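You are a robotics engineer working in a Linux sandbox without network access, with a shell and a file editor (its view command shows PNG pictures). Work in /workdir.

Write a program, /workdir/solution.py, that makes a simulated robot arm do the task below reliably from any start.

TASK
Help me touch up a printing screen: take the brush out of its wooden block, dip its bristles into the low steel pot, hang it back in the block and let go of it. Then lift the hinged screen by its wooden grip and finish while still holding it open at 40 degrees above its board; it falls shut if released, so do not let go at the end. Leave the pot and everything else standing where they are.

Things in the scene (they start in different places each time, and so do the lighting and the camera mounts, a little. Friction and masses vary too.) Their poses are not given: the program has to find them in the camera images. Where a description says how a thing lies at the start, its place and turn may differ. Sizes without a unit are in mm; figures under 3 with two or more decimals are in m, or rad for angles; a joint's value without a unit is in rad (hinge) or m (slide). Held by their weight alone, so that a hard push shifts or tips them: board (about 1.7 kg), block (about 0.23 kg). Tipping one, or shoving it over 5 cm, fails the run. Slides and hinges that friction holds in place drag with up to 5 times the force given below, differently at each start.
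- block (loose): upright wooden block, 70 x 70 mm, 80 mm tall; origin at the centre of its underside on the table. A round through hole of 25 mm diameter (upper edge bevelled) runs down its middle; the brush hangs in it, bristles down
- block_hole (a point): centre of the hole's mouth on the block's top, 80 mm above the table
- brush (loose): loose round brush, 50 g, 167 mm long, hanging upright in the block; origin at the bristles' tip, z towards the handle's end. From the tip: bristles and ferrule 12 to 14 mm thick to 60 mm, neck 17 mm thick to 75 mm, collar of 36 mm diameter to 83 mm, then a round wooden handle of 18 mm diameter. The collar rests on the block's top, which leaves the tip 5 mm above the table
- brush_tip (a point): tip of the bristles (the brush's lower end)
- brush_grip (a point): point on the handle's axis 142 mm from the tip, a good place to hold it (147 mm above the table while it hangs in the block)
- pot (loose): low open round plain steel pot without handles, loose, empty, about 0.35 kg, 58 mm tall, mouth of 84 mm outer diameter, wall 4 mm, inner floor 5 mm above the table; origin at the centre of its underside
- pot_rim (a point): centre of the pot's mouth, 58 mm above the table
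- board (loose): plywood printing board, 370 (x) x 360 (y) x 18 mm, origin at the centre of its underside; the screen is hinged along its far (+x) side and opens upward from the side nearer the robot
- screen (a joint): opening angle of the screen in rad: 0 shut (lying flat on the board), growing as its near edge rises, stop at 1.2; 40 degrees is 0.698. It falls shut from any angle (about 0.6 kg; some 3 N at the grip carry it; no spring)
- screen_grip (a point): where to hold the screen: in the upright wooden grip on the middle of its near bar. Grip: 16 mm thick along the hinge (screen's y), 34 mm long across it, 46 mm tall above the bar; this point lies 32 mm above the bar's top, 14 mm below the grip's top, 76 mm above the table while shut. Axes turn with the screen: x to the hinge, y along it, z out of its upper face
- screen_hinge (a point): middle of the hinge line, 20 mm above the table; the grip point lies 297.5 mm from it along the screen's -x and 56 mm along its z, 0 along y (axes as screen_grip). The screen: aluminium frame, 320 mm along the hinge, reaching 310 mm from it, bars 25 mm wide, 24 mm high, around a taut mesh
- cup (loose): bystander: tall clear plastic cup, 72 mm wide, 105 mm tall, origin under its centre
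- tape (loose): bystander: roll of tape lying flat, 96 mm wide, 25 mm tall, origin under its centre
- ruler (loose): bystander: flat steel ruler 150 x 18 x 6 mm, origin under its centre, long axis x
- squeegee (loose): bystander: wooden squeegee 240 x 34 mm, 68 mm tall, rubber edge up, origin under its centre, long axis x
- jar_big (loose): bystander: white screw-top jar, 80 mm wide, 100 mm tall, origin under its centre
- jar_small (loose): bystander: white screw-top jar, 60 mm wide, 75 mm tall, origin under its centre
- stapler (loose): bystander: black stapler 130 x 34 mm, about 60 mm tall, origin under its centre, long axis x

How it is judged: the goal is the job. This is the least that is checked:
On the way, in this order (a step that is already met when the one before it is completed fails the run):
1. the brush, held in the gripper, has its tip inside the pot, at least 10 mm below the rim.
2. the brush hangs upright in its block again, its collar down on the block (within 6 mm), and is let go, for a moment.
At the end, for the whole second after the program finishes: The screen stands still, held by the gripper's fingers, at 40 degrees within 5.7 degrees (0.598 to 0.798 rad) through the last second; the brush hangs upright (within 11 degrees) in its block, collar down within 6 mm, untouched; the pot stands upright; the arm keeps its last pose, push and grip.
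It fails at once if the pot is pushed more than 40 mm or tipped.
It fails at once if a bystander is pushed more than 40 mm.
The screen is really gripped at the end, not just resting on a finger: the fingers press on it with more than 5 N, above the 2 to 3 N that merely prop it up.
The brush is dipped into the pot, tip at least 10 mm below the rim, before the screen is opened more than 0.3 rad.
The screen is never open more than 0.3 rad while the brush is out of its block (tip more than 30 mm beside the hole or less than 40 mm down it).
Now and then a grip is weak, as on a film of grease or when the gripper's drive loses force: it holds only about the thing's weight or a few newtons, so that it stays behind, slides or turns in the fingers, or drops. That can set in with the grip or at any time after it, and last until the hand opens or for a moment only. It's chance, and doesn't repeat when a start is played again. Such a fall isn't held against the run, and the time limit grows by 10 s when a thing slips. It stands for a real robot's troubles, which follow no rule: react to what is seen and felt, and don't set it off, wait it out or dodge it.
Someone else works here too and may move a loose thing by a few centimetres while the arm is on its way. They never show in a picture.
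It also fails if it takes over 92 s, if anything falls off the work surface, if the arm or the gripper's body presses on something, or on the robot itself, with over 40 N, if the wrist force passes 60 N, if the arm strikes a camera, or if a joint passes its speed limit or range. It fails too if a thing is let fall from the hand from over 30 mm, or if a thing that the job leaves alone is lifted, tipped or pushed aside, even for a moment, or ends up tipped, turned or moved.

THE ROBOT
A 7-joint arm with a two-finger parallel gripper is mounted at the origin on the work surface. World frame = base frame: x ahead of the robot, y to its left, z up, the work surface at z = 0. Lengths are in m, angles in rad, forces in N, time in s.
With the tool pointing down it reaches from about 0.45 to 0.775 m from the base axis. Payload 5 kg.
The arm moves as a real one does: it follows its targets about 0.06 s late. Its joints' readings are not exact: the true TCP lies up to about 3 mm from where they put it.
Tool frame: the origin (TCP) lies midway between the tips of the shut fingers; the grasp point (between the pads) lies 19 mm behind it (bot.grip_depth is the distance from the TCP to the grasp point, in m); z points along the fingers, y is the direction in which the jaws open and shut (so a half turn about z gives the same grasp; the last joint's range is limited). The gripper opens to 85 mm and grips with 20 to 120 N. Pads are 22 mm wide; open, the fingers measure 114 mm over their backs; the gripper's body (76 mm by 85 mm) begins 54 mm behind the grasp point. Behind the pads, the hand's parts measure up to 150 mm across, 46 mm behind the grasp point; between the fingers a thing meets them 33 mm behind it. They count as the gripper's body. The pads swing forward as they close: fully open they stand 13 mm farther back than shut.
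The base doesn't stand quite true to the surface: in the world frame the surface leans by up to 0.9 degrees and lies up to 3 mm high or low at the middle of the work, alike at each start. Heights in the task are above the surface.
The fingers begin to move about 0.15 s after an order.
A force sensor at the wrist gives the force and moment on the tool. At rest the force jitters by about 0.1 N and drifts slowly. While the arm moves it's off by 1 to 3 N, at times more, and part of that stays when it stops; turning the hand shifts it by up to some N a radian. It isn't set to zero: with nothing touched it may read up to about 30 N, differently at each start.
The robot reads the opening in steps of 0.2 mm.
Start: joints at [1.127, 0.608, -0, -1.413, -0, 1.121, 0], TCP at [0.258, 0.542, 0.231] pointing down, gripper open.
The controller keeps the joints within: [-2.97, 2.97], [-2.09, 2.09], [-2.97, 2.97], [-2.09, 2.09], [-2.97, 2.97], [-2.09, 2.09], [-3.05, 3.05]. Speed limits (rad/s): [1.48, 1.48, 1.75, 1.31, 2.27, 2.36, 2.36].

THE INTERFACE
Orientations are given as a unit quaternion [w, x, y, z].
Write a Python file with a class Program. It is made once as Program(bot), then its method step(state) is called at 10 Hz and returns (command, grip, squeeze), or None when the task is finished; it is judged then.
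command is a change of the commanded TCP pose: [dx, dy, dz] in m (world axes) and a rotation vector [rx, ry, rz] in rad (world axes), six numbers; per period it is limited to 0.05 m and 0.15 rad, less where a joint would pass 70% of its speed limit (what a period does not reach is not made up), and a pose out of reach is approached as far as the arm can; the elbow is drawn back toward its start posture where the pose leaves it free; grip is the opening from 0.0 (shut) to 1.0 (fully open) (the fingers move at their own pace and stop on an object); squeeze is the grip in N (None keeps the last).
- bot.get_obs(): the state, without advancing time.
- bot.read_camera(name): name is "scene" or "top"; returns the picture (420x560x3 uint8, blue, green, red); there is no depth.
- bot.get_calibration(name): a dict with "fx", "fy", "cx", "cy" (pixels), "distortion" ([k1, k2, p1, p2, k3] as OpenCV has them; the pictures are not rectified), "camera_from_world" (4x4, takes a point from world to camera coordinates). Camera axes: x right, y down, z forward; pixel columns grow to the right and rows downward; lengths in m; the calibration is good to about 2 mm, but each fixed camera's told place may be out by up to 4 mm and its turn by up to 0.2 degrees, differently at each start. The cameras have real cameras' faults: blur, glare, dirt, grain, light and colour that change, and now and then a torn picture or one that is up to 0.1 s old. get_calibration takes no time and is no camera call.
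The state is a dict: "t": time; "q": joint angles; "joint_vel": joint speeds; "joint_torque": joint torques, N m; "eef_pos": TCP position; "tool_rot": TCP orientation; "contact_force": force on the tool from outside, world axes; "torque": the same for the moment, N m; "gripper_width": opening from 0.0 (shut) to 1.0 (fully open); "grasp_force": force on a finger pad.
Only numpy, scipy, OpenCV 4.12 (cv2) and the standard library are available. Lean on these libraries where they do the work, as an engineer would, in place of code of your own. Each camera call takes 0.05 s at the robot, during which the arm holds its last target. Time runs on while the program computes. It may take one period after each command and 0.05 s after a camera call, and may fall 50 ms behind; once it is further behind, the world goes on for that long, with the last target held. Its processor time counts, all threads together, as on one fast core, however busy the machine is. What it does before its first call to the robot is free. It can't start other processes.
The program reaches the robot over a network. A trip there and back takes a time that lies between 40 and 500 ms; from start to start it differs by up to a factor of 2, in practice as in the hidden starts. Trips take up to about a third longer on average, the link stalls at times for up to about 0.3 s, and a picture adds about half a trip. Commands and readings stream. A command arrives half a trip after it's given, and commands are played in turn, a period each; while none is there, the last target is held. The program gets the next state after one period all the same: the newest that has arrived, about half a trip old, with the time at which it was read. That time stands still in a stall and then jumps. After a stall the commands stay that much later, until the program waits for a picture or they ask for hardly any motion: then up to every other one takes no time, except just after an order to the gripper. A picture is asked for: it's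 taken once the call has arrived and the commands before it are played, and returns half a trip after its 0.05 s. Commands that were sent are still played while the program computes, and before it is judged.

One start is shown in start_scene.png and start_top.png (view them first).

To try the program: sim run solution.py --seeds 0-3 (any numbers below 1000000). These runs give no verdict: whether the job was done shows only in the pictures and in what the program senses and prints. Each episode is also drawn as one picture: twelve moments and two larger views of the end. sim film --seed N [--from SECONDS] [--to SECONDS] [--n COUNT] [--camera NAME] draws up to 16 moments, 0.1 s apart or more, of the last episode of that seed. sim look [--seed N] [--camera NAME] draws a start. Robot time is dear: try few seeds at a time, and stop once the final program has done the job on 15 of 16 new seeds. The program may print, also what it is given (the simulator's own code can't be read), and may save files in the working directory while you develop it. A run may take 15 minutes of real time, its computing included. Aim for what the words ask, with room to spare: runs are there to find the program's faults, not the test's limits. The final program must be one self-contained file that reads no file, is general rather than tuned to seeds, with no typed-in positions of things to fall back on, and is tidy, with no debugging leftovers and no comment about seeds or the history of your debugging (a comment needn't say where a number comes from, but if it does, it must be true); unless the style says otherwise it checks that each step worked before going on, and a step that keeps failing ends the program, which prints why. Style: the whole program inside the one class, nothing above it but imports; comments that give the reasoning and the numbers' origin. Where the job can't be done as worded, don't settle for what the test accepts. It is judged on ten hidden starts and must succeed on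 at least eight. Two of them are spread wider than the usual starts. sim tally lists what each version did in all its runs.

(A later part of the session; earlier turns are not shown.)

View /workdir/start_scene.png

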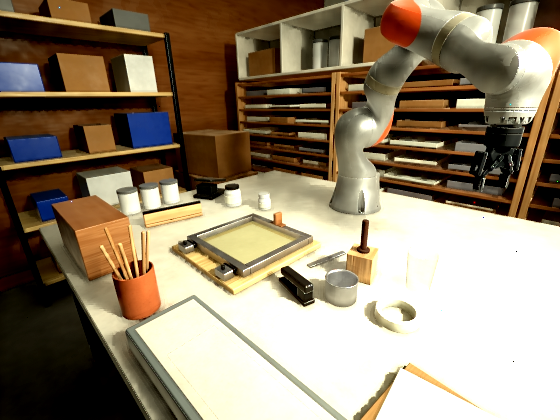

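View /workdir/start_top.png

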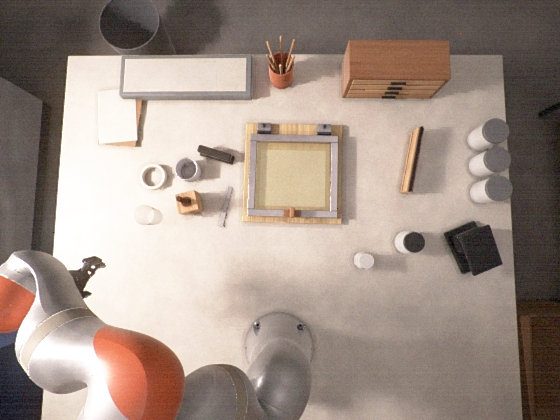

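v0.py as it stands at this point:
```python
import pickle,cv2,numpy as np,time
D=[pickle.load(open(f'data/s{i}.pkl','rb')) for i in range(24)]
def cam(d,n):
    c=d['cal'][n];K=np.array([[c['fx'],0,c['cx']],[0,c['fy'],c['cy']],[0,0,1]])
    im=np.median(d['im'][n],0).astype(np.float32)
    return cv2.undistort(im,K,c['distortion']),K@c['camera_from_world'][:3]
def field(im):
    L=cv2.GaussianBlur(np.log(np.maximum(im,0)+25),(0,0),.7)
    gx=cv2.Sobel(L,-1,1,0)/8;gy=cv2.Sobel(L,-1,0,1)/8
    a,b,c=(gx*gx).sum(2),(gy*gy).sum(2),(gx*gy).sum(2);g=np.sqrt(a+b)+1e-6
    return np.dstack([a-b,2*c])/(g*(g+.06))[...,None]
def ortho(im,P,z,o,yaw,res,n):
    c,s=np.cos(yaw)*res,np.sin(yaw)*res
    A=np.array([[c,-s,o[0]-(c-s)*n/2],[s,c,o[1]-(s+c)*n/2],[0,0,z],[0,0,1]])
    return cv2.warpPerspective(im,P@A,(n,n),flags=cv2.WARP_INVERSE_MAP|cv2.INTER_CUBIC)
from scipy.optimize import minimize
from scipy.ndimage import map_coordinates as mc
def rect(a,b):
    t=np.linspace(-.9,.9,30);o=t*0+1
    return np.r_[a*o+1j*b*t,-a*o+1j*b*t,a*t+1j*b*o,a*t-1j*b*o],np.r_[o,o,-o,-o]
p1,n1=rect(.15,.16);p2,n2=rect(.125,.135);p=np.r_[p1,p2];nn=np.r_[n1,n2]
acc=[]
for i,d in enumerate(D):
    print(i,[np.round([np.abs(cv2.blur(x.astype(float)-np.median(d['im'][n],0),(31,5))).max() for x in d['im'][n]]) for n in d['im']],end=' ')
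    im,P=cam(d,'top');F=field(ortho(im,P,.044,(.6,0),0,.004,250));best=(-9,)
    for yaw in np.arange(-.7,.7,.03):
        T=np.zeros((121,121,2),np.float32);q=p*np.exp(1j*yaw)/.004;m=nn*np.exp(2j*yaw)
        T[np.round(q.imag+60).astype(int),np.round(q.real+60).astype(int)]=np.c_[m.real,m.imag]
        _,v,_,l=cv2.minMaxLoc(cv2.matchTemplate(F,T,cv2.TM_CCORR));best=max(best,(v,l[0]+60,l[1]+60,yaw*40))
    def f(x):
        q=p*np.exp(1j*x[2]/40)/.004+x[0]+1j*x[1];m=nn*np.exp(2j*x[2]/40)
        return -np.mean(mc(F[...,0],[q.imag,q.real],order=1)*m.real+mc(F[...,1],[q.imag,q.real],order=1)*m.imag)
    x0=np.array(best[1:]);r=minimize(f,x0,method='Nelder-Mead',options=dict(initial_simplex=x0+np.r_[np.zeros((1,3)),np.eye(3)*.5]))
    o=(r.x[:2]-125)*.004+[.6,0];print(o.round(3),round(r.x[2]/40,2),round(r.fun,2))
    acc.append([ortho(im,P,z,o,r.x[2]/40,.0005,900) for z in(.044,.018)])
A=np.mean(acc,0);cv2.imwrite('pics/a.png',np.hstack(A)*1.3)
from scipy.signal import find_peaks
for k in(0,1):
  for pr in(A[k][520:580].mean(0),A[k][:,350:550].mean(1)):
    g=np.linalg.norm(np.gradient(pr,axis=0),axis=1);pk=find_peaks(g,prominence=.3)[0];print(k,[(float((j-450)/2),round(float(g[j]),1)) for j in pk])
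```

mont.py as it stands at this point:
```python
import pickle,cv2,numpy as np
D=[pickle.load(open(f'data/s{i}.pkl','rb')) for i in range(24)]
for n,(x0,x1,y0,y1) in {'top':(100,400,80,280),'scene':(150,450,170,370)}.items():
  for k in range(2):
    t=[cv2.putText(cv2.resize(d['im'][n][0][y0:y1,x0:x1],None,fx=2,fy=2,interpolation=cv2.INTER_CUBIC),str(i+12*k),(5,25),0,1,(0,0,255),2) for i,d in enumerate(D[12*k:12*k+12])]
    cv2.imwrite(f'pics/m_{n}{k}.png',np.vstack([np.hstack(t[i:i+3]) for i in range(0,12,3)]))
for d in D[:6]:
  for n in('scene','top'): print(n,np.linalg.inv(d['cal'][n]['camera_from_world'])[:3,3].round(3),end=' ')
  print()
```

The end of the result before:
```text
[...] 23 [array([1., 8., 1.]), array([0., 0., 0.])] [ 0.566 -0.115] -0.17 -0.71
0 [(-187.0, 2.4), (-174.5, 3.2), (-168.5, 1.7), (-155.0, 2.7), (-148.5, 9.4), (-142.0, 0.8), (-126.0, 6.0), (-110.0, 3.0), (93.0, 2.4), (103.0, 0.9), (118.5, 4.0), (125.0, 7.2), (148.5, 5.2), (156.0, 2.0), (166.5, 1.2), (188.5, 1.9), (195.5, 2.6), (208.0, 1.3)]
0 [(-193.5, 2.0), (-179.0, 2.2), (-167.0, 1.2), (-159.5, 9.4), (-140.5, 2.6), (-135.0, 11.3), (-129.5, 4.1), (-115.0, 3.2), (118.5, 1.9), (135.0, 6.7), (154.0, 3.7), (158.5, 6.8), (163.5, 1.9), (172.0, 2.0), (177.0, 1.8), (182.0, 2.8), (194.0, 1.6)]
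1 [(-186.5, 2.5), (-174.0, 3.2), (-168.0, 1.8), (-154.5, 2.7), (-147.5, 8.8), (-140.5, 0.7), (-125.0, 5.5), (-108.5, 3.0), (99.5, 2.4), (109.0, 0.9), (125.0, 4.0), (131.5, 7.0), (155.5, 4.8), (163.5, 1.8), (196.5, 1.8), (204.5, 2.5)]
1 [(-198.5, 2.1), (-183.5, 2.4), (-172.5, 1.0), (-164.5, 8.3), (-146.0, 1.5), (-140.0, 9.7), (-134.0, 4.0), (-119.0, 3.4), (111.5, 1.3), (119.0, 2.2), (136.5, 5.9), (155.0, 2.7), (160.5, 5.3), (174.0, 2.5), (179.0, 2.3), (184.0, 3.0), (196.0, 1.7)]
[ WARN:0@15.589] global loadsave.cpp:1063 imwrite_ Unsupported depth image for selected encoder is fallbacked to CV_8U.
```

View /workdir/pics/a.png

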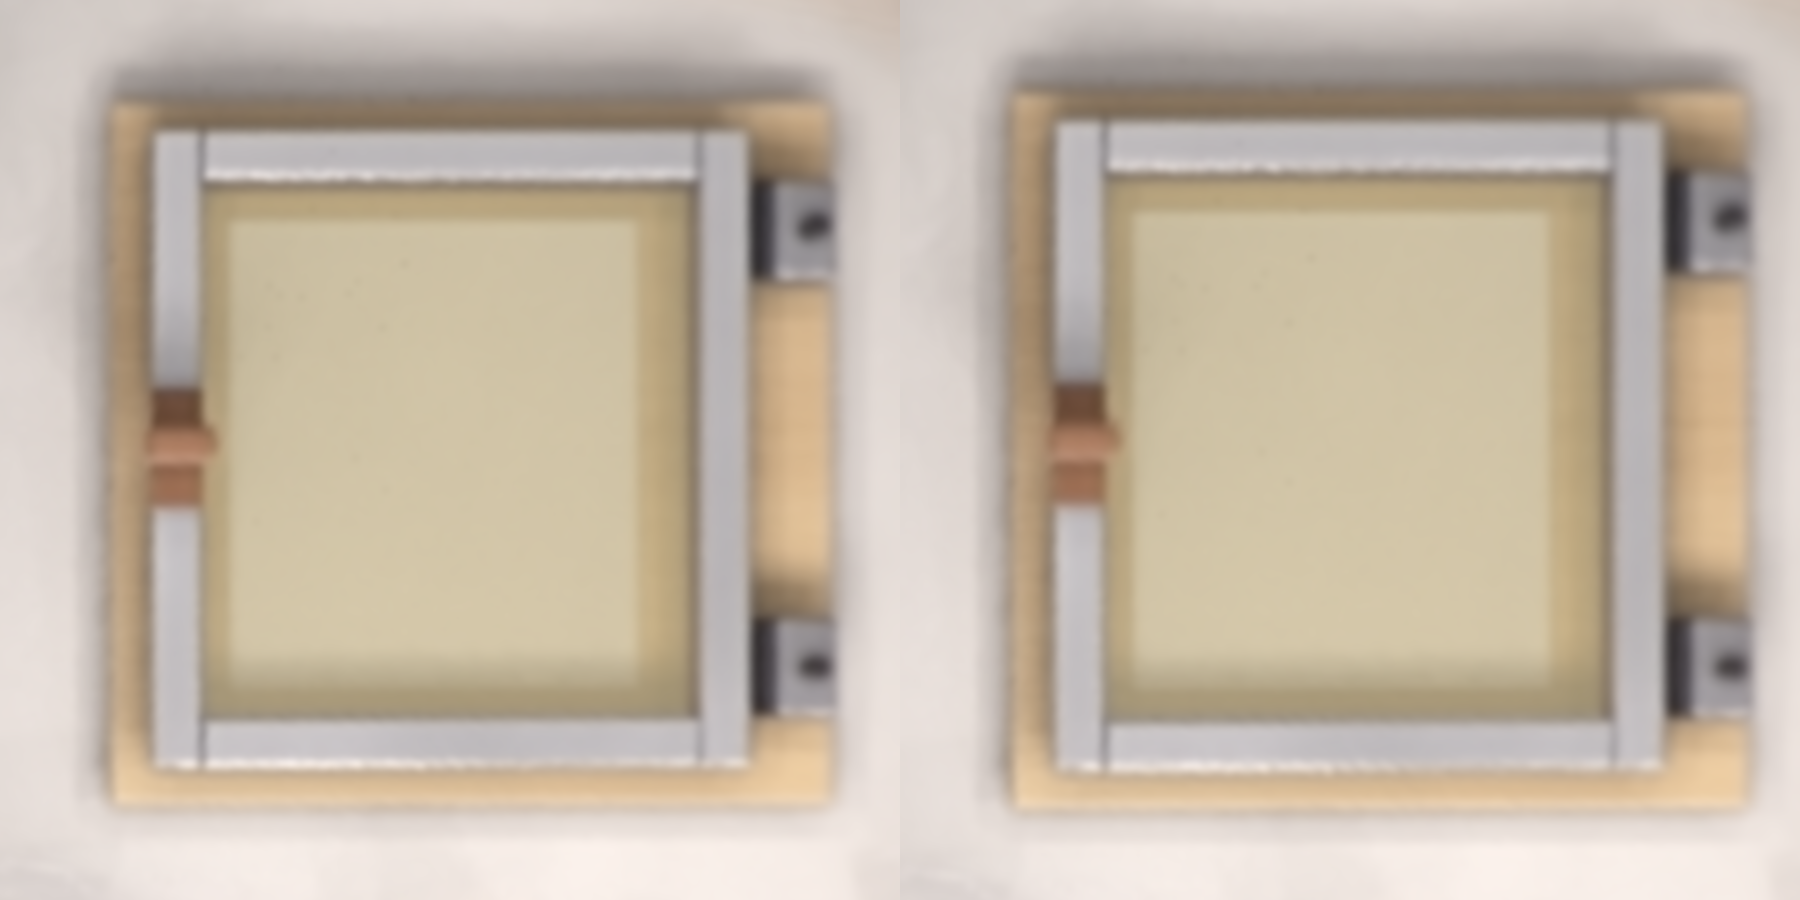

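```bash
cd /workdir; mkdir -p src; cat > src/vision.py <<'E'
    # ------------------------------------------------------------------ shapes
    # A pose is a 4x4 matrix. A shape is a list of convex parts, front first, each
    # as (edge points, their tangents, corners of its hull) seen from a given eye.

    @staticmethod
    def pose(place=(0, 0, 0), turn=(0, 0, 0)):
        pose = np.eye(4)
        pose[:3, :3], pose[:3, 3] = Rotation.from_rotvec(turn).as_matrix(), place
        return pose

    @staticmethod
    def apply(pose, points):
        return np.asarray(points) @ pose[:3, :3].T + pose[:3, 3]

    @staticmethod
    def unit(vector):
        return vector / (norm(vector) + 1e-12)

    @staticmethod
    def box(low, high, eye, gap, hollow=False):
        """An edge shows if a face beside it does; a hollow box is seen from inside."""
        ends = np.array([low, high], float)
        facing = np.array([eye < ends[0], eye > ends[1]])
        points, tangents = [], []
        for a, i, j in product(range(3), (0, 1), (0, 1)):
            b, c = (k for k in range(3) if k != a)
            if hollow:
                shows = a != 2 and (j == 1 or not facing[i, b])
            else:
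                shows = facing[i, b] or facing[j, c]
            if shows:
                n = max(2, round((high[a] - low[a]) / gap))
                edge = np.empty((n, 3))
                edge[:, a] = np.linspace(low[a], high[a], n + 2)[1:-1]
                edge[:, b], edge[:, c] = ends[i, b], ends[j, c]
                points.append(edge)
                tangents.append(np.tile(np.eye(3)[a], (n, 1)))
        return np.vstack(points), np.vstack(tangents), np.array(list(product(*ends.T)))

    @staticmethod
    def cylinder(radius, low, high, eye, gap):
        """The two flanks and the visible arcs of the two ends."""
        def ring(angle, z):
            return np.stack(np.broadcast_arrays(radius * np.cos(angle), radius * np.sin(angle), z), 1)

        front = np.arctan2(eye[1], eye[0])
        around = np.arange(0, 2 * np.pi, gap / radius)
        along = np.arange(low + gap / 2, high, gap)
        points = [ring(front + side * np.pi / 2, along) for side in (-1, 1)]
        tangents = [np.tile([0.0, 0.0, 1.0], (2 * len(along), 1))]
        for z, whole in ((low, eye[2] < low), (high, eye[2] > high)):
            arc = around[whole | (np.cos(around - front) > 0)]
            points.append(ring(arc, z))
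            tangents.append(ring(arc + np.pi / 2, 0) / radius)
        return np.vstack(points), np.vstack(tangents), np.vstack([ring(around, low), ring(around, high)])

    def shape(self, kind, pose, camera):
        eye = self.apply(inv(pose), self.eye(camera))
        if kind == "block":
            return [self.box((-0.035, -0.035, 0), (0.035, 0.035, self.BLOCK_TOP), eye, 0.005)]
        if kind == "pot":
            return [self.cylinder(0.042, 0, self.POT_RIM, eye, 0.005)]
        if kind == "brush":
            parts = sorted(self.BRUSH_PARTS, key=lambda part: abs(eye[2] - part[1]))
            return [self.cylinder(*part, eye, 0.004) for part in parts]
        # Screen and board have their origin on the hinge. Measured in the top camera's
        # pictures: the far bar ends 10 mm before the hinge, the board 35 mm beyond it.
        parts = [self.box((-0.3145, -0.008, 0.030), (-0.2805, 0.008, 0.070), eye, 0.005),
                 self.box((-0.285, -0.135, 0), (-0.035, 0.135, 0.024), eye, 0.012, hollow=True),
                 self.box((-0.310, -0.160, 0), (-0.010, 0.160, 0.024), eye, 0.012)]
        if kind == "board":  # the board with the screen shut on it
            parts.append(self.box((-0.335, -0.180, -0.020), (0.035, 0.180, -0.002), eye, 0.012))
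        return parts

    # ------------------------------------------------------------------ seeing

    def eye(self, camera):
        return inv(self.extrinsic[camera])[:3, 3]

    def projection(self, camera):
        return self.intrinsic[camera] @ self.extrinsic[camera][:3]

    def pixels(self, camera, points):
        seen = self.apply(self.projection(camera), points)
        return seen[..., :2] / seen[..., 2:]

    @staticmethod
    def edge_field(picture):
        """Edge direction (doubled angle, so without polarity) times a strength in 0..1.

        The picture is logarithmic, so exposure and tint drop out. The strength
        saturates (half at 6 % a pixel), so glints and black things cannot outvote
        a faint but complete outline."""
        gx, gy = (cv2.Sobel(picture, -1, *order, scale=1 / 8) for order in ((1, 0), (0, 1)))
        xx, yy, xy = (cv2.transform(term, np.ones((1, 3))) for term in (gx * gx, gy * gy, gx * gy))
        slope = np.sqrt(xx + yy) + 1e-6
        return np.dstack([xx - yy, 2 * xy]) / (slope * (slope + 0.06))[..., None]

    def look(self, cameras=CAMERAS, shots=1):
        """Take pictures; the median of three removes grain and a torn one."""
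        for camera in cameras:
            stack = [self.bot.read_camera(camera) for _ in range(shots)]
            picture = np.float32(np.median(stack, 0) if shots > 1 else stack[0])
            picture = cv2.remap(np.log(picture + 25), *self.rectify[camera], cv2.INTER_CUBIC,
                                borderMode=cv2.BORDER_REPLICATE)  # +25 keeps dark grain small
            self.picture[camera] = cv2.GaussianBlur(picture, (0, 0), 0.6)
            self.edges[camera] = self.edge_field(self.picture[camera])
        self.state = self.bot.get_obs()

    def blind(self, camera, depth, kind):
        """Mask of what the arm, the block and the pot hide of a thing at that depth."""
        mask = np.zeros(self.edges[camera].shape[:2], np.uint8)
        links = self.links(self.state["q"])
        tool = links[-1]
        joints = [links[i][:3, 3] for i in (1, 3, 5)] + [self.apply(tool, (0, 0, -0.21))]
        rods = [(a, b, 0.08) for a, b in zip(joints, joints[1:])]
        rods.append((joints[-1], self.apply(tool, (0, 0, -0.10)), 0.05))
        half = self.state["gripper_width"] * self.SPAN / 2
        for side in (-1, 1):
            finger = self.apply(tool, [(0, side * (half + 0.007), -0.012),
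                                       (0, side * (half + 0.012), -0.045), (0, side * 0.055, -0.085)])
            rods += [(finger[0], finger[1], 0.015), (finger[1], finger[2], 0.022)]
        for a, b, radius in rods:
            far = self.apply(self.extrinsic[camera], (a + b) / 2)[2]
            if far < depth:
                ends = np.int32(np.round(self.pixels(camera, [a, b])))
                cv2.line(mask, *ends, 1, int(2 * radius * self.intrinsic[camera][0, 0] / far))
        for other in {"block", "pot"} & set(self.things) - {kind}:
            pose = self.things[other]
            if self.apply(self.extrinsic[camera], pose[:3, 3])[2] < depth - 0.04:
                self.cover(mask, camera, self.apply(pose, self.shape(other, pose, camera)[0][2]))
        return mask

    def cover(self, mask, camera, corners):
        cv2.fillConvexPoly(mask, cv2.convexHull(np.int32(np.round(self.pixels(camera, corners)))), 1)

    @staticmethod
    def sample(image, pixels, how=cv2.INTER_LINEAR):
        return cv2.remap(image, np.float32(pixels), None, how)

    def outline(self, kind, pose, camera):
        """The thing's visible edge points (world) and their doubled normals (picture)."""
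        mask = self.blind(camera, self.apply(self.extrinsic[camera], pose[:3, 3])[2], kind)
        kept = []
        for points, tangents, corners in self.shape(kind, pose, camera):
            here, ahead = self.apply(pose, points), self.apply(pose, points + 1e-3 * tangents)
            at = self.pixels(camera, here)
            dx, dy = (self.pixels(camera, ahead) - at).T
            angle = 2 * np.arctan2(dx, -dy)
            free = self.sample(mask, at[None], cv2.INTER_NEAREST)[0] == 0
            kept.append(np.c_[here, np.cos(angle), np.sin(angle)][free])
            self.cover(mask, camera, self.apply(pose, corners))
        kept = np.float32(np.vstack(kept))
        return kept[:, :3], kept[:, 3:]

    def search(self, rate, pose, pivot, freedoms):
        """Best pose near a given one: a grid first, then a simplex from its best node.

        A freedom is (one grid step as shift and turn about the pivot, steps each way);
        rate scores a stack of world motions. Returns the score and the pose."""
        steps = np.array([step for step, _ in freedoms], float)

        def motions(counts):
            twist = np.atleast_2d(counts) @ steps
            moved = np.tile(np.eye(4), (len(twist), 1, 1))
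            moved[:, :3, :3] = Rotation.from_rotvec(twist[:, 3:]).as_matrix()
            moved[:, :3, 3] = twist[:, :3] + pivot - moved[:, :3, :3] @ pivot
            return moved

        grid = np.array(list(product(*(range(-n, n + 1) for _, n in freedoms))), float)
        scores = np.concatenate([rate(motions(part)) for part in np.array_split(grid, 1 + len(grid) // 1000)])
        start = grid[np.argmax(scores)]
        simplex = start + 0.5 * np.eye(len(steps) + 1, len(steps))
        best = minimize(lambda counts: -float(rate(motions(counts))[0]), start, method="Nelder-Mead",
                        options=dict(initial_simplex=simplex, xatol=0.04, fatol=1e-3, maxfev=60 * len(steps)))
        return -best.fun, motions(best.x)[0] @ pose

    def moved_pixels(self, camera, motions, points):
        seen = np.float32(self.projection(camera) @ motions) @ np.float32(np.c_[points, np.ones(len(points))].T)
        return np.dstack([seen[:, 0] / seen[:, 2], seen[:, 1] / seen[:, 2]])

    def fit(self, kind, pose, freedoms, cameras=CAMERAS):
        """Lay the thing's outline on the pictures' edges; a perfect match scores 1."""
        outlines = [(camera, *self.outline(kind, pose, camera)) for camera in cameras]
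        count = max(40, sum(len(points) for _, points, _ in outlines))  # a scrap of outline proves nothing

        def rate(motions):
            total = np.zeros(len(motions))
            for camera, points, normals in outlines:
                if len(points):
                    found = self.sample(self.edges[camera], self.moved_pixels(camera, motions, points))
                    total += found.reshape(len(motions), -1) @ normals.ravel()
            return total / count

        return self.search(rate, pose, self.apply(pose, self.PIVOT[kind]), freedoms)

    @staticmethod
    def on_table(kind, shifts, turns):
        """Freedoms of a standing thing; each step moves its edges by about a pixel."""
        freedoms = [((0.003, 0, 0, 0, 0, 0), shifts), ((0, 0.003, 0, 0, 0, 0), shifts)]
        if kind != "pot":
            freedoms.append(((0, 0, 0, 0, 0, 0.1 if kind == "block" else 0.025), turns))
        return freedoms

    def candidates(self, kind):
        """Likely poses: peaks of the top face's outline on a plan of all the arm can reach."""
        height = {"block": self.BLOCK_TOP, "pot": self.POT_RIM, "board": self.HINGE_HEIGHT + 0.024}[kind]
        cell, corner, size = 0.003, np.array([0.0, -0.85]), (340, 567)
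        to_world = np.array([[cell, 0, corner[0]], [0, cell, corner[1]], [0, 0, height], [0, 0, 1]])
        plan = self.edge_field(cv2.warpPerspective(self.picture["top"], self.projection("top") @ to_world, size,
                                                   flags=cv2.WARP_INVERSE_MAP | cv2.INTER_LINEAR))
        # Outline points and doubled normals as complex numbers.
        if kind == "pot":
            around = np.exp(1j * np.linspace(0, 2 * np.pi, 80))
            points, normals, yaws = 0.041 * around, around ** 2, [0.0]
        else:
            halves = [(0.035, 0.035)] if kind == "block" else [(0.150, 0.160), (0.125, 0.135)]
            run = np.linspace(-0.9, 0.9, 40)
            points = np.concatenate([side * edge for x, y in halves for side in (-1, 1)
                                     for edge in (x + 1j * y * run, x * run + 1j * y)])
            normals = np.tile(np.repeat([1, -1], len(run)), 2 * len(halves))
            yaws = np.arange(-0.75, 0.8, 0.15) if kind == "block" else np.arange(-1.0, 1.0, 0.035)
        reach = int(np.abs(points).max() / cell) + 2
        maps = []
        for yaw in yaws:
            at, normal = np.round(points * np.exp(1j * yaw) / cell), normals * np.exp(2j * yaw)
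            template = np.zeros((2 * reach + 1, 2 * reach + 1, 2), np.float32)
            template[np.int32(at.imag) + reach, np.int32(at.real) + reach] = np.c_[normal.real, normal.imag]
            maps.append(cv2.matchTemplate(plan, template, cv2.TM_CCORR))
        maps = np.array(maps)
        best = maps.max(0)
        peaks = sorted(np.argwhere(best == maximum_filter(best, 7)), key=lambda at: -best[tuple(at)])
        return [self.pose((*(corner + cell * (np.array([col, row]) + reach)), height),
                          (0, 0, yaws[maps[:, row, col].argmax()])) @ self.pose(-self.PIVOT[kind])
                for row, col in peaks[:3 if kind == "board" else 14]]

    def likeness(self, kind, pose):
        """0..1: has it the right colour against the table around it? The block is orange;
        the pot is darker than the table, unlike the tape, the cup and the jars."""
        if kind == "board":
            return 1.0
        around = np.linspace(0, 2 * np.pi, 40, endpoint=False)

        def colour(radius, z):
            ring = self.apply(pose, np.c_[radius * np.cos(around), radius * np.sin(around), np.full(40, z)])
            return np.median(self.sample(self.picture["top"], self.pixels("top", ring)[None])[0], 0)

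        blue, green, red = colour(0.030 if kind == "block" else 0.036, self.PIVOT[kind][2]) - colour(0.075, 0.03)
        if kind == "block":
            return np.interp(red - blue, (0.05, 0.2), (0.3, 1))
        return np.interp(-green, (0, 0.15), (0.6, 1)) * np.interp(red - blue, (0.2, 0.4), (1, 0.5))

    def find(self, kind):
        """Search the whole work area. Returns the score and the pose."""
        fits = [self.fit(kind, pose, self.on_table(kind, 2, 1)) for pose in self.candidates(kind)]
        return max(((score * self.likeness(kind, pose), pose) for score, pose in fits), key=lambda fit: fit[0])

    def reconcile_cameras(self):
        """Bundle adjustment: correct both cameras until they agree on the three things.

        The priors are about half the stated bounds (4 mm and 0.2 degrees for a camera;
        3 mm plus 0.9 degrees over 0.3 m for the surface); a fit is trusted to 0.3 pixels."""
        kinds = list(self.things)
        marks = np.array([self.apply(self.things[kind], self.PIVOT[kind]) for kind in kinds])
        seen = {camera: self.pixels(camera, [
            self.apply(self.fit(kind, self.things[kind], self.on_table(kind, 4, 1), [camera])[1], self.PIVOT[kind])
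            for kind in kinds]) for camera in self.CAMERAS}
        told = dict(self.extrinsic)

        def residuals(x):
            fixes, points = x[:12].reshape(2, 6), marks + x[12:].reshape(-1, 3)
            misses = []
            for camera, fix in zip(self.CAMERAS, fixes):
                self.extrinsic[camera] = self.pose(fix[:3], fix[3:]) @ told[camera]
                misses.append((self.pixels(camera, points) - seen[camera]).ravel() / 0.3)
            return np.concatenate([*misses, x[:12] / 0.002, x[14::3] / 0.004])

        x = least_squares(residuals, np.zeros(12 + marks.size), x_scale=0.002, loss="soft_l1", f_scale=2).x
        residuals(x)  # leaves the cameras at the solution
        for kind, shift in zip(kinds, x[12:].reshape(-1, 3)):
            self.things[kind] = self.pose(shift) @ self.things[kind]

E
cat > src/head.py <<'E'
from itertools import product

import cv2
import numpy as np
from numpy.linalg import inv, norm
from scipy.ndimage import maximum_filter
from scipy.optimize import least_squares, minimize
from scipy.spatial.transform import Rotation


class Program:
    """Dip the brush, hang it back, then hold the printing screen open at 40 degrees.

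    Things are found by laying their known outlines on the edges in both pictures,
    which light and colour hardly affect, and are looked at again just before each
    contact, because someone may have moved them. The job is one generator that yields
    a command a period; a step that keeps failing raises RuntimeError with the reason.
    Units are m, rad, N and s."""

    CAMERAS = ("scene", "top")
    PERIOD = 0.1
    UP = np.array([0.0, 0.0, 1.0])

    # Sizes from the task's description.
    BLOCK_TOP = 0.080
    POT_RIM = 0.058
    BRUSH_PARTS = ((0.0065, 0, 0.060), (0.0085, 0.060, 0.075),  # radius, from, to: bristles, neck,
                   (0.018, 0.075, 0.083), (0.009, 0.083, 0.167))  # collar, handle
    BRUSH_GRIP = 0.142
    HUNG_TIP = 0.005
    HINGE_HEIGHT = 0.020
    SCREEN_GRIP = np.array([-0.2975, 0, 0.056])
    OPEN_ANGLE = np.radians(40)
    # The point a fit turns a thing about: the middle of its top face, or the hinge.
    PIVOT = {"block": UP * BLOCK_TOP, "pot": UP * POT_RIM,
             "board": np.array([-0.160, 0, 0.024]), "screen": np.zeros(3)}

    # The robot's stated limits.
    SPAN = 0.085
    JOINT_RANGE = np.array([2.97, 2.09, 2.97, 2.09, 2.97, 2.09, 3.05])
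    JOINT_SPEED = np.array([1.48, 1.48, 1.75, 1.31, 2.27, 2.36, 2.36])
    # Offset and axis of each joint of a KUKA iiwa 14, and the length from wrist to TCP
    # with which they give the stated start pose.
    CHAIN = ((0, (0, 0, 1)), (0.36, (0, 1, 0)), (0, (0, 0, 1)), (0.42, (0, -1, 0)),
             (0, (0, 0, 1)), (0.40, (0, 1, 0)), (0, (0, 0, 1)))
    TOOL_LENGTH = 0.2993

    def __init__(self, bot):
        cv2.setNumThreads(1)  # all threads' time counts, so more of them gain nothing
        self.bot = bot
        self.intrinsic, self.extrinsic, self.rectify = {}, {}, {}
        for camera in self.CAMERAS:
            told = bot.get_calibration(camera)
            matrix = np.array([[told["fx"], 0, told["cx"]], [0, told["fy"], told["cy"]], [0, 0, 1]])
            self.intrinsic[camera], self.extrinsic[camera] = matrix, np.array(told["camera_from_world"])
            self.rectify[camera] = cv2.initUndistortRectifyMap(
                matrix, np.array(told["distortion"]), None, matrix, (560, 420), cv2.CV_32FC1)
        self.picture, self.edges, self.things = {}, {}, {}
        self.state = bot.get_obs()
        self.target = self.tool()  # the commanded TCP pose
        self.home = self.tool()  # here the arm hides nothing from either camera
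        self.opening, self.squeeze = self.SPAN, 20.0
        self.commands = self.job()

    def step(self, state):
        self.state = state
        try:
            return next(self.commands), self.opening / self.SPAN, self.squeeze
        except StopIteration:
            print("Done: the brush is dipped and hung back, and the screen is held open.")
        except RuntimeError as reason:
            print(f"Giving up: {reason}.")
        return None

E
cat > off.py <<'E'
import pickle,cv2,numpy as np,time,sys
np.set_printoptions(precision=3,suppress=True,linewidth=170)
class Bot:
    grip_depth=.0187
    def __init__(s,d): s.d=d;s.i=0
    def get_calibration(s,n): return s.d['cal'][n]
    def get_obs(s): return s.d['st']
    def read_camera(s,n): s.i+=1;return s.d['im'][n][s.i%len(s.d['im'][n])]
def draw(p,cam,items,c,r=50,k=4):
    im=np.clip(np.exp(p.picture[cam])-25,0,255).astype(np.uint8);o=np.round(p.pixels(cam,c)).astype(int)-r
    im=cv2.warpAffine(im,np.array([[k,0,-o[0]*k],[0,k,-o[1]*k]],float),(2*r*k,2*r*k),flags=cv2.INTER_CUBIC)
    for kind,pose in items:
        for u in (p.pixels(cam,p.outline(kind,pose,cam)[0])-o)*k: cv2.circle(im,tuple(np.round(u).astype(int)),1,(0,255,0),-1)
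    return im
def tile(T,n,f):
    T=T+[T[0]*0]*(-len(T)%n);cv2.imwrite(f,np.vstack([np.hstack(T[i:i+n]) for i in range(0,len(T),n)]))
E
cat > src/motion.py <<'E'
    # ------------------------------------------------------------------ moving

    def links(self, q):
        """Poses of the seven joints and, last, of the TCP."""
        frames = [np.eye(4)]
        for (offset, axis), angle in zip(self.CHAIN, q):
            frames.append(frames[-1] @ self.pose((0, 0, offset), np.multiply(axis, angle)))
        return frames[1:] + [frames[-1] @ self.pose((0, 0, self.TOOL_LENGTH), (0, 0, np.pi))]

    def tool(self):
        return self.pose(self.state["eef_pos"],
                         Rotation.from_quat(self.state["tool_rot"], scalar_first=True).as_rotvec())

    @staticmethod
    def twist(start, goal):
        return np.r_[goal[:3, 3] - start[:3, 3], Rotation.from_matrix(goal[:3, :3] @ start[:3, :3].T).as_rotvec()]

    def advance(self, pose, twist):
        moved = self.pose(turn=twist[3:]) @ pose
        moved[:3, 3] = pose[:3, 3] + twist[:3]
        return moved

    def joint_change(self, links, twist):
        axes = np.array([link[:3, :3] @ axis for link, (_, axis) in zip(links, self.CHAIN)])
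        levers = links[-1][:3, 3] - np.array(links[:-1])[:, :3, 3]
        return np.linalg.lstsq(np.c_[np.cross(axes, levers), axes].T, twist, rcond=1e-3)[0]

    def command(self, goal):
        """One period's step towards a pose. The controller drops what would take a joint past
        70 % of its speed; staying under 55 % keeps self.target equal to its own target."""
        twist = self.twist(self.target, goal)
        load = np.abs(self.joint_change(self.links(self.state["q"]), twist)) / (self.JOINT_SPEED * self.PERIOD)
        twist /= max(1, load.max() / 0.55, norm(twist[:3]) / 0.045, norm(twist[3:]) / 0.14)
        self.target = self.advance(self.target, twist)
        return twist

    def wait(self, periods):
        for _ in range(periods):
            yield np.zeros(6)

    def settle(self):
        """Wait until the commands under way are played: the arm is at its target, or has stood
        still elsewhere for longer than a trip and a stall last (0.5 + 0.3 s)."""
        since = self.state["t"]
        for _ in range(40):
            yield from self.wait(1)
            miss = self.twist(self.tool(), self.target)
            if np.abs(self.state["joint_vel"]).max() > 0.02:
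                since = self.state["t"]
            elif (norm(miss[:3]) < 0.001 and norm(miss[3:]) < 0.01) or self.state["t"] - since > 0.8:
                return

    def glide(self, goal, speed, stop=None):
        """A straight move with a soft start and end. Returns False if stop() cut it short."""
        start = self.target
        twist = self.twist(start, goal)
        periods = int(1.5 * max(norm(twist[:3]) / speed, norm(twist[3:]) / 1.0) / self.PERIOD) + 2
        for share in np.linspace(0, 1, periods + 1)[1:]:
            waypoint = self.advance(start, twist * share ** 2 * (3 - 2 * share))
            while not np.allclose(self.target, waypoint, atol=1e-6):
                if stop and stop():
                    return False
                yield self.command(waypoint)
        return True

    def move(self, goal, speed=0.25):
        """A move through free space, checked against the arm's own reading."""
        for _ in range(3):
            yield from self.glide(goal, speed)
            yield from self.settle()
            miss = self.twist(self.tool(), goal)
            if norm(miss[:3]) < 0.002 and norm(miss[3:]) < 0.02:
                return
            self.target = self.tool()  # the controller dropped a part of the way
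        if norm(miss[:3]) > 0.015:
            raise RuntimeError(f"the arm cannot reach {goal[:3, 3].round(3)}")

    def set_fingers(self, opening, squeeze=None):
        """Order an opening; wait until it is reached or the fingers stand still on a thing."""
        self.opening, self.squeeze = opening, squeeze or self.squeeze
        for _ in range(25):
            before = self.state
            yield from self.wait(1)
            still = self.state["t"] > before["t"] and abs(self.state["gripper_width"] - before["gripper_width"]) < 0.004
            if abs(self.width() - opening) < 0.002 or (opening == 0 and still and self.state["grasp_force"] > 5):
                return

    def width(self):
        return self.state["gripper_width"] * self.SPAN

    def hand(self, point, jaws, fingers=-UP):
        """The TCP pose with the grasp point at a point, and jaws and fingers along these axes."""
        pose = self.pose(point + self.bot.grip_depth * fingers)
        pose[:3, :3] = np.c_[np.cross(jaws, fingers), jaws, fingers]
        return pose

E
cat > t1.py <<'E'
from off import *
exec(''.join(open(f'src/{n}.py').read() for n in('head','vision','motion'))+'    def job(s): pass\n')
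T=[];Z=[]
for i in range(24):
    p=Program(Bot(pickle.load(open(f'data/s{i}.pkl','rb'))))
    if i==0: print(p.twist(p.tool(),p.links(p.state['q'])[-1]))
    t=time.process_time();p.look(shots=3);S=[]
    for k in('board','block','pot'):
        s,p.things[k]=p.find(k);S.append(s)
    b={k:v.copy() for k,v in p.things.items()}
    p.reconcile_cameras();t=time.process_time()-t
    sec=[]
    for k in('block','pot'):
        f=[p.fit(k,c,p.on_table(k,2,1)) for c in p.candidates(k)]
        sec.append(max(s*p.likeness(k,q) for s,q in f if norm(q[:3,3]-p.things[k][:3,3])>.02))
    print(i,'%.2f'%t,np.array(S),np.array(sec),'post',np.array([p.fit(k,v,p.on_table(k,1,1))[0] for k,v in p.things.items()]),*[(1e3*(p.things[k]-b[k])[:3,3]).round(1) for k in b],'rgrip %.3f'%norm(p.apply(p.things['board'],p.SCREEN_GRIP)[:2]))
    Z+=[np.r_[p.apply(v,p.PIVOT[k])[:2],1,(v-b[k])[2,3]] for k,v in p.things.items()]
    if i in(0,9,14,22):
        for c in p.CAMERAS:
            T+=[draw(p,c,p.things.items(),p.apply(p.things[k],p.PIVOT[k]),56) for k in('board','pot')]
Z=np.array(Z);print([ (Z[k::3].mean(0),Z[k::3,3].std()) for k in range(3)],np.linalg.lstsq(Z[:,:3],Z[:,3])[0])
tile(T,4,'pics/a.png')
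E
OPENBLAS_NUM_THREADS=1 python3 t1.py
```

View /workdir/pics/a.png

```text
[-0. -0.  0.  0. -0. -0.]
0 2.06 [0.464 0.41  0.321] [0.105 0.379] post [0.5   0.558 0.441] [-1.4 -0.6 -0.4] [-1.8 -1.5  4.3] [-2.7  0.7  3.1] rgrip 0.471
1 1.98 [0.475 0.452 0.609] [0.271 0.357] post [0.569 0.548 0.677] [-1.1 -3.1 -2.8] [-3.3 -1.3 -1.3] [1.7 3.4 2.2] rgrip 0.445
2 1.89 [0.52  0.555 0.557] [0.109 0.324] post [0.54  0.578 0.574] [-0.7  0.7 -3.2] [ 1.3 -0.2  1.4] [ 0.6 -2.8  0.8] rgrip 0.466
3 1.92 [0.571 0.553 0.482] [0.202 0.415] post [0.579 0.572 0.51 ] [ 0.4  1.  -2.1] [0.9 0.7 0.2] [1.9 0.6 1.5] rgrip 0.430
4 1.82 [0.555 0.621 0.598] [0.148 0.4  ] post [0.548 0.616 0.621] [-0.9 -0.9 -0.8] [-0.5 -0.2 -1.1] [2.9 7.1 5.4] rgrip 0.442
5 1.98 [0.541 0.511 0.587] [0.168 0.349] post [0.559 0.517 0.632] [ 0.  -0.4 -1.3] [ 0.6  1.3 -1.2] [10.3  5.2  6.3] rgrip 0.454
6 1.97 [0.566 0.491 0.508] [0.088 0.325] post [0.585 0.508 0.517] [ 0.8 -1.1 -2.2] [ 0.5 -0.   0.2] [1.  0.3 1.4] rgrip 0.482
7 1.96 [0.55  0.605 0.589] [0.109 0.38 ] post [0.554 0.618 0.677] [ 1.2  2.4 -0.3] [ 1.2  1.2 -0.7] [2.5 1.  2.2] rgrip 0.475
8 2.31 [0.547 0.466 0.556] [0.1   0.399] post [0.567 0.463 0.558] [-1.2 -3.3 -2.5] [-0.7 -0.8 -0.5] [1.8 3.9 2.8] rgrip 0.460
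9 2.19 [0.518 0.385 0.572] [0.127 0.301] post [0.536 0.437 0.633] [ 0.4 -1.6 -3. ] [1.2 0.8 3.1] [2.2 1.8 1.6] rgrip 0.511
10 1.79 [0.538 0.588 0.653] [0.107 0.367] post [0.542 0.614 0.673] [ 0.5  0.9 -1.2] [ 0.3 -0.   0.2] [2.  0.4 0.9] rgrip 0.482
11 1.33 [0.528 0.622 0.46 ] [0.12  0.383] post [0.545 0.63  0.465] [ 1.8  0.1 -2.6] [ 1.8  1.6 -0.2] [7.9 9.6 5.4] rgrip 0.424
12 1.18 [0.535 0.537 0.548] [0.114 0.36 ] post [0.543 0.54  0.562] [-1.  -0.8 -2.1] [-0.9 -0.5 -0.8] [-1.7 -0.2  3.5] rgrip 0.456
13 1.88 [0.532 0.493 0.509] [0.102 0.375] post [0.565 0.506 0.586] [ 0.5  0.6 -0.6] [1.9 2.1 0.8] [4.3 0.9 2.9] rgrip 0.451
14 1.96 [0.541 0.514 0.588] [0.083 0.375] post [0.602 0.52  0.585] [-1.8 -3.4 -3.7] [0.2 0.1 0.6] [1.2 2.1 1.9] rgrip 0.477
15 1.89 [0.582 0.63  0.559] [0.207 0.376] post [0.593 0.651 0.569] [-2.5 -2.1 -4.2] [-1.1 -1.1  0.2] [3.  2.4 3.5] rgrip 0.477
16 2.02 [0.476 0.463 0.579] [0.195 0.379] post [0.546 0.57  0.616] [-0.4  3.1 -5. ] [-0.8 -1.2 -0.7] [-4.5 -5.1 -1.1] rgrip 0.452
17 2.01 [0.458 0.564 0.504] [0.086 0.4  ] post [0.56  0.633 0.563] [-3.9 -0.  -2.4] [ 0.8  3.1 -0.5] [4.4 3.  2.3] rgrip 0.488
18 1.39 [0.585 0.511 0.581] [0.107 0.382] post [0.595 0.55  0.599] [-0.6  0.6 -2.4] [-0.7 -1.4 -1.1] [-1.9 -0.8  0.4] rgrip 0.427
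19 1.15 [0.54  0.595 0.58 ] [0.088 0.323] post [0.551 0.633 0.585] [ 0.3  0.3 -0.8] [1.  0.5 1.9] [2.3 1.6 0.9] rgrip 0.425
20 1.18 [0.604 0.559 0.582] [0.099 0.34 ] post [0.604 0.596 0.596] [-0.5 -0.2 -1.4] [-0.   0.4  0.1] [1.8 0.8 1.6] rgrip 0.453
21 1.19 [0.544 0.484 0.547] [0.097 0.381] post [0.553 0.577 0.589] [ 0.7  1.4 -1.1] [2.5 5.1 2.5] [7.5 2.7 4.9] rgrip 0.461
22 1.38 [0.535 0.536 0.44 ] [0.096 0.364] post [0.568 0.569 0.502] [-1.2  0.6 -2.1] [-1.  -2.6  1.4] [-1.8 -2.3  1. ] rgrip 0.477
23 1.90 [0.516 0.501 0.494] [0.096 0.39 ] post [0.537 0.552 0.586] [ 0.2  2.5 -2. ] [ 1.7  1.8 -0.5] [1.8 1.1 2.6] rgrip 0.440
[(array([ 0.574, -0.134,  1.   , -0.002]), np.float64(0.0011733155084843498)), (array([0.516, 0.296, 1.   , 0.   ]), np.float64(0.00141285440903393)), (array([0.498, 0.256, 1.   , 0.002]), np.float64(0.0017361116025530444))] [-0.004  0.006  0.001]
```

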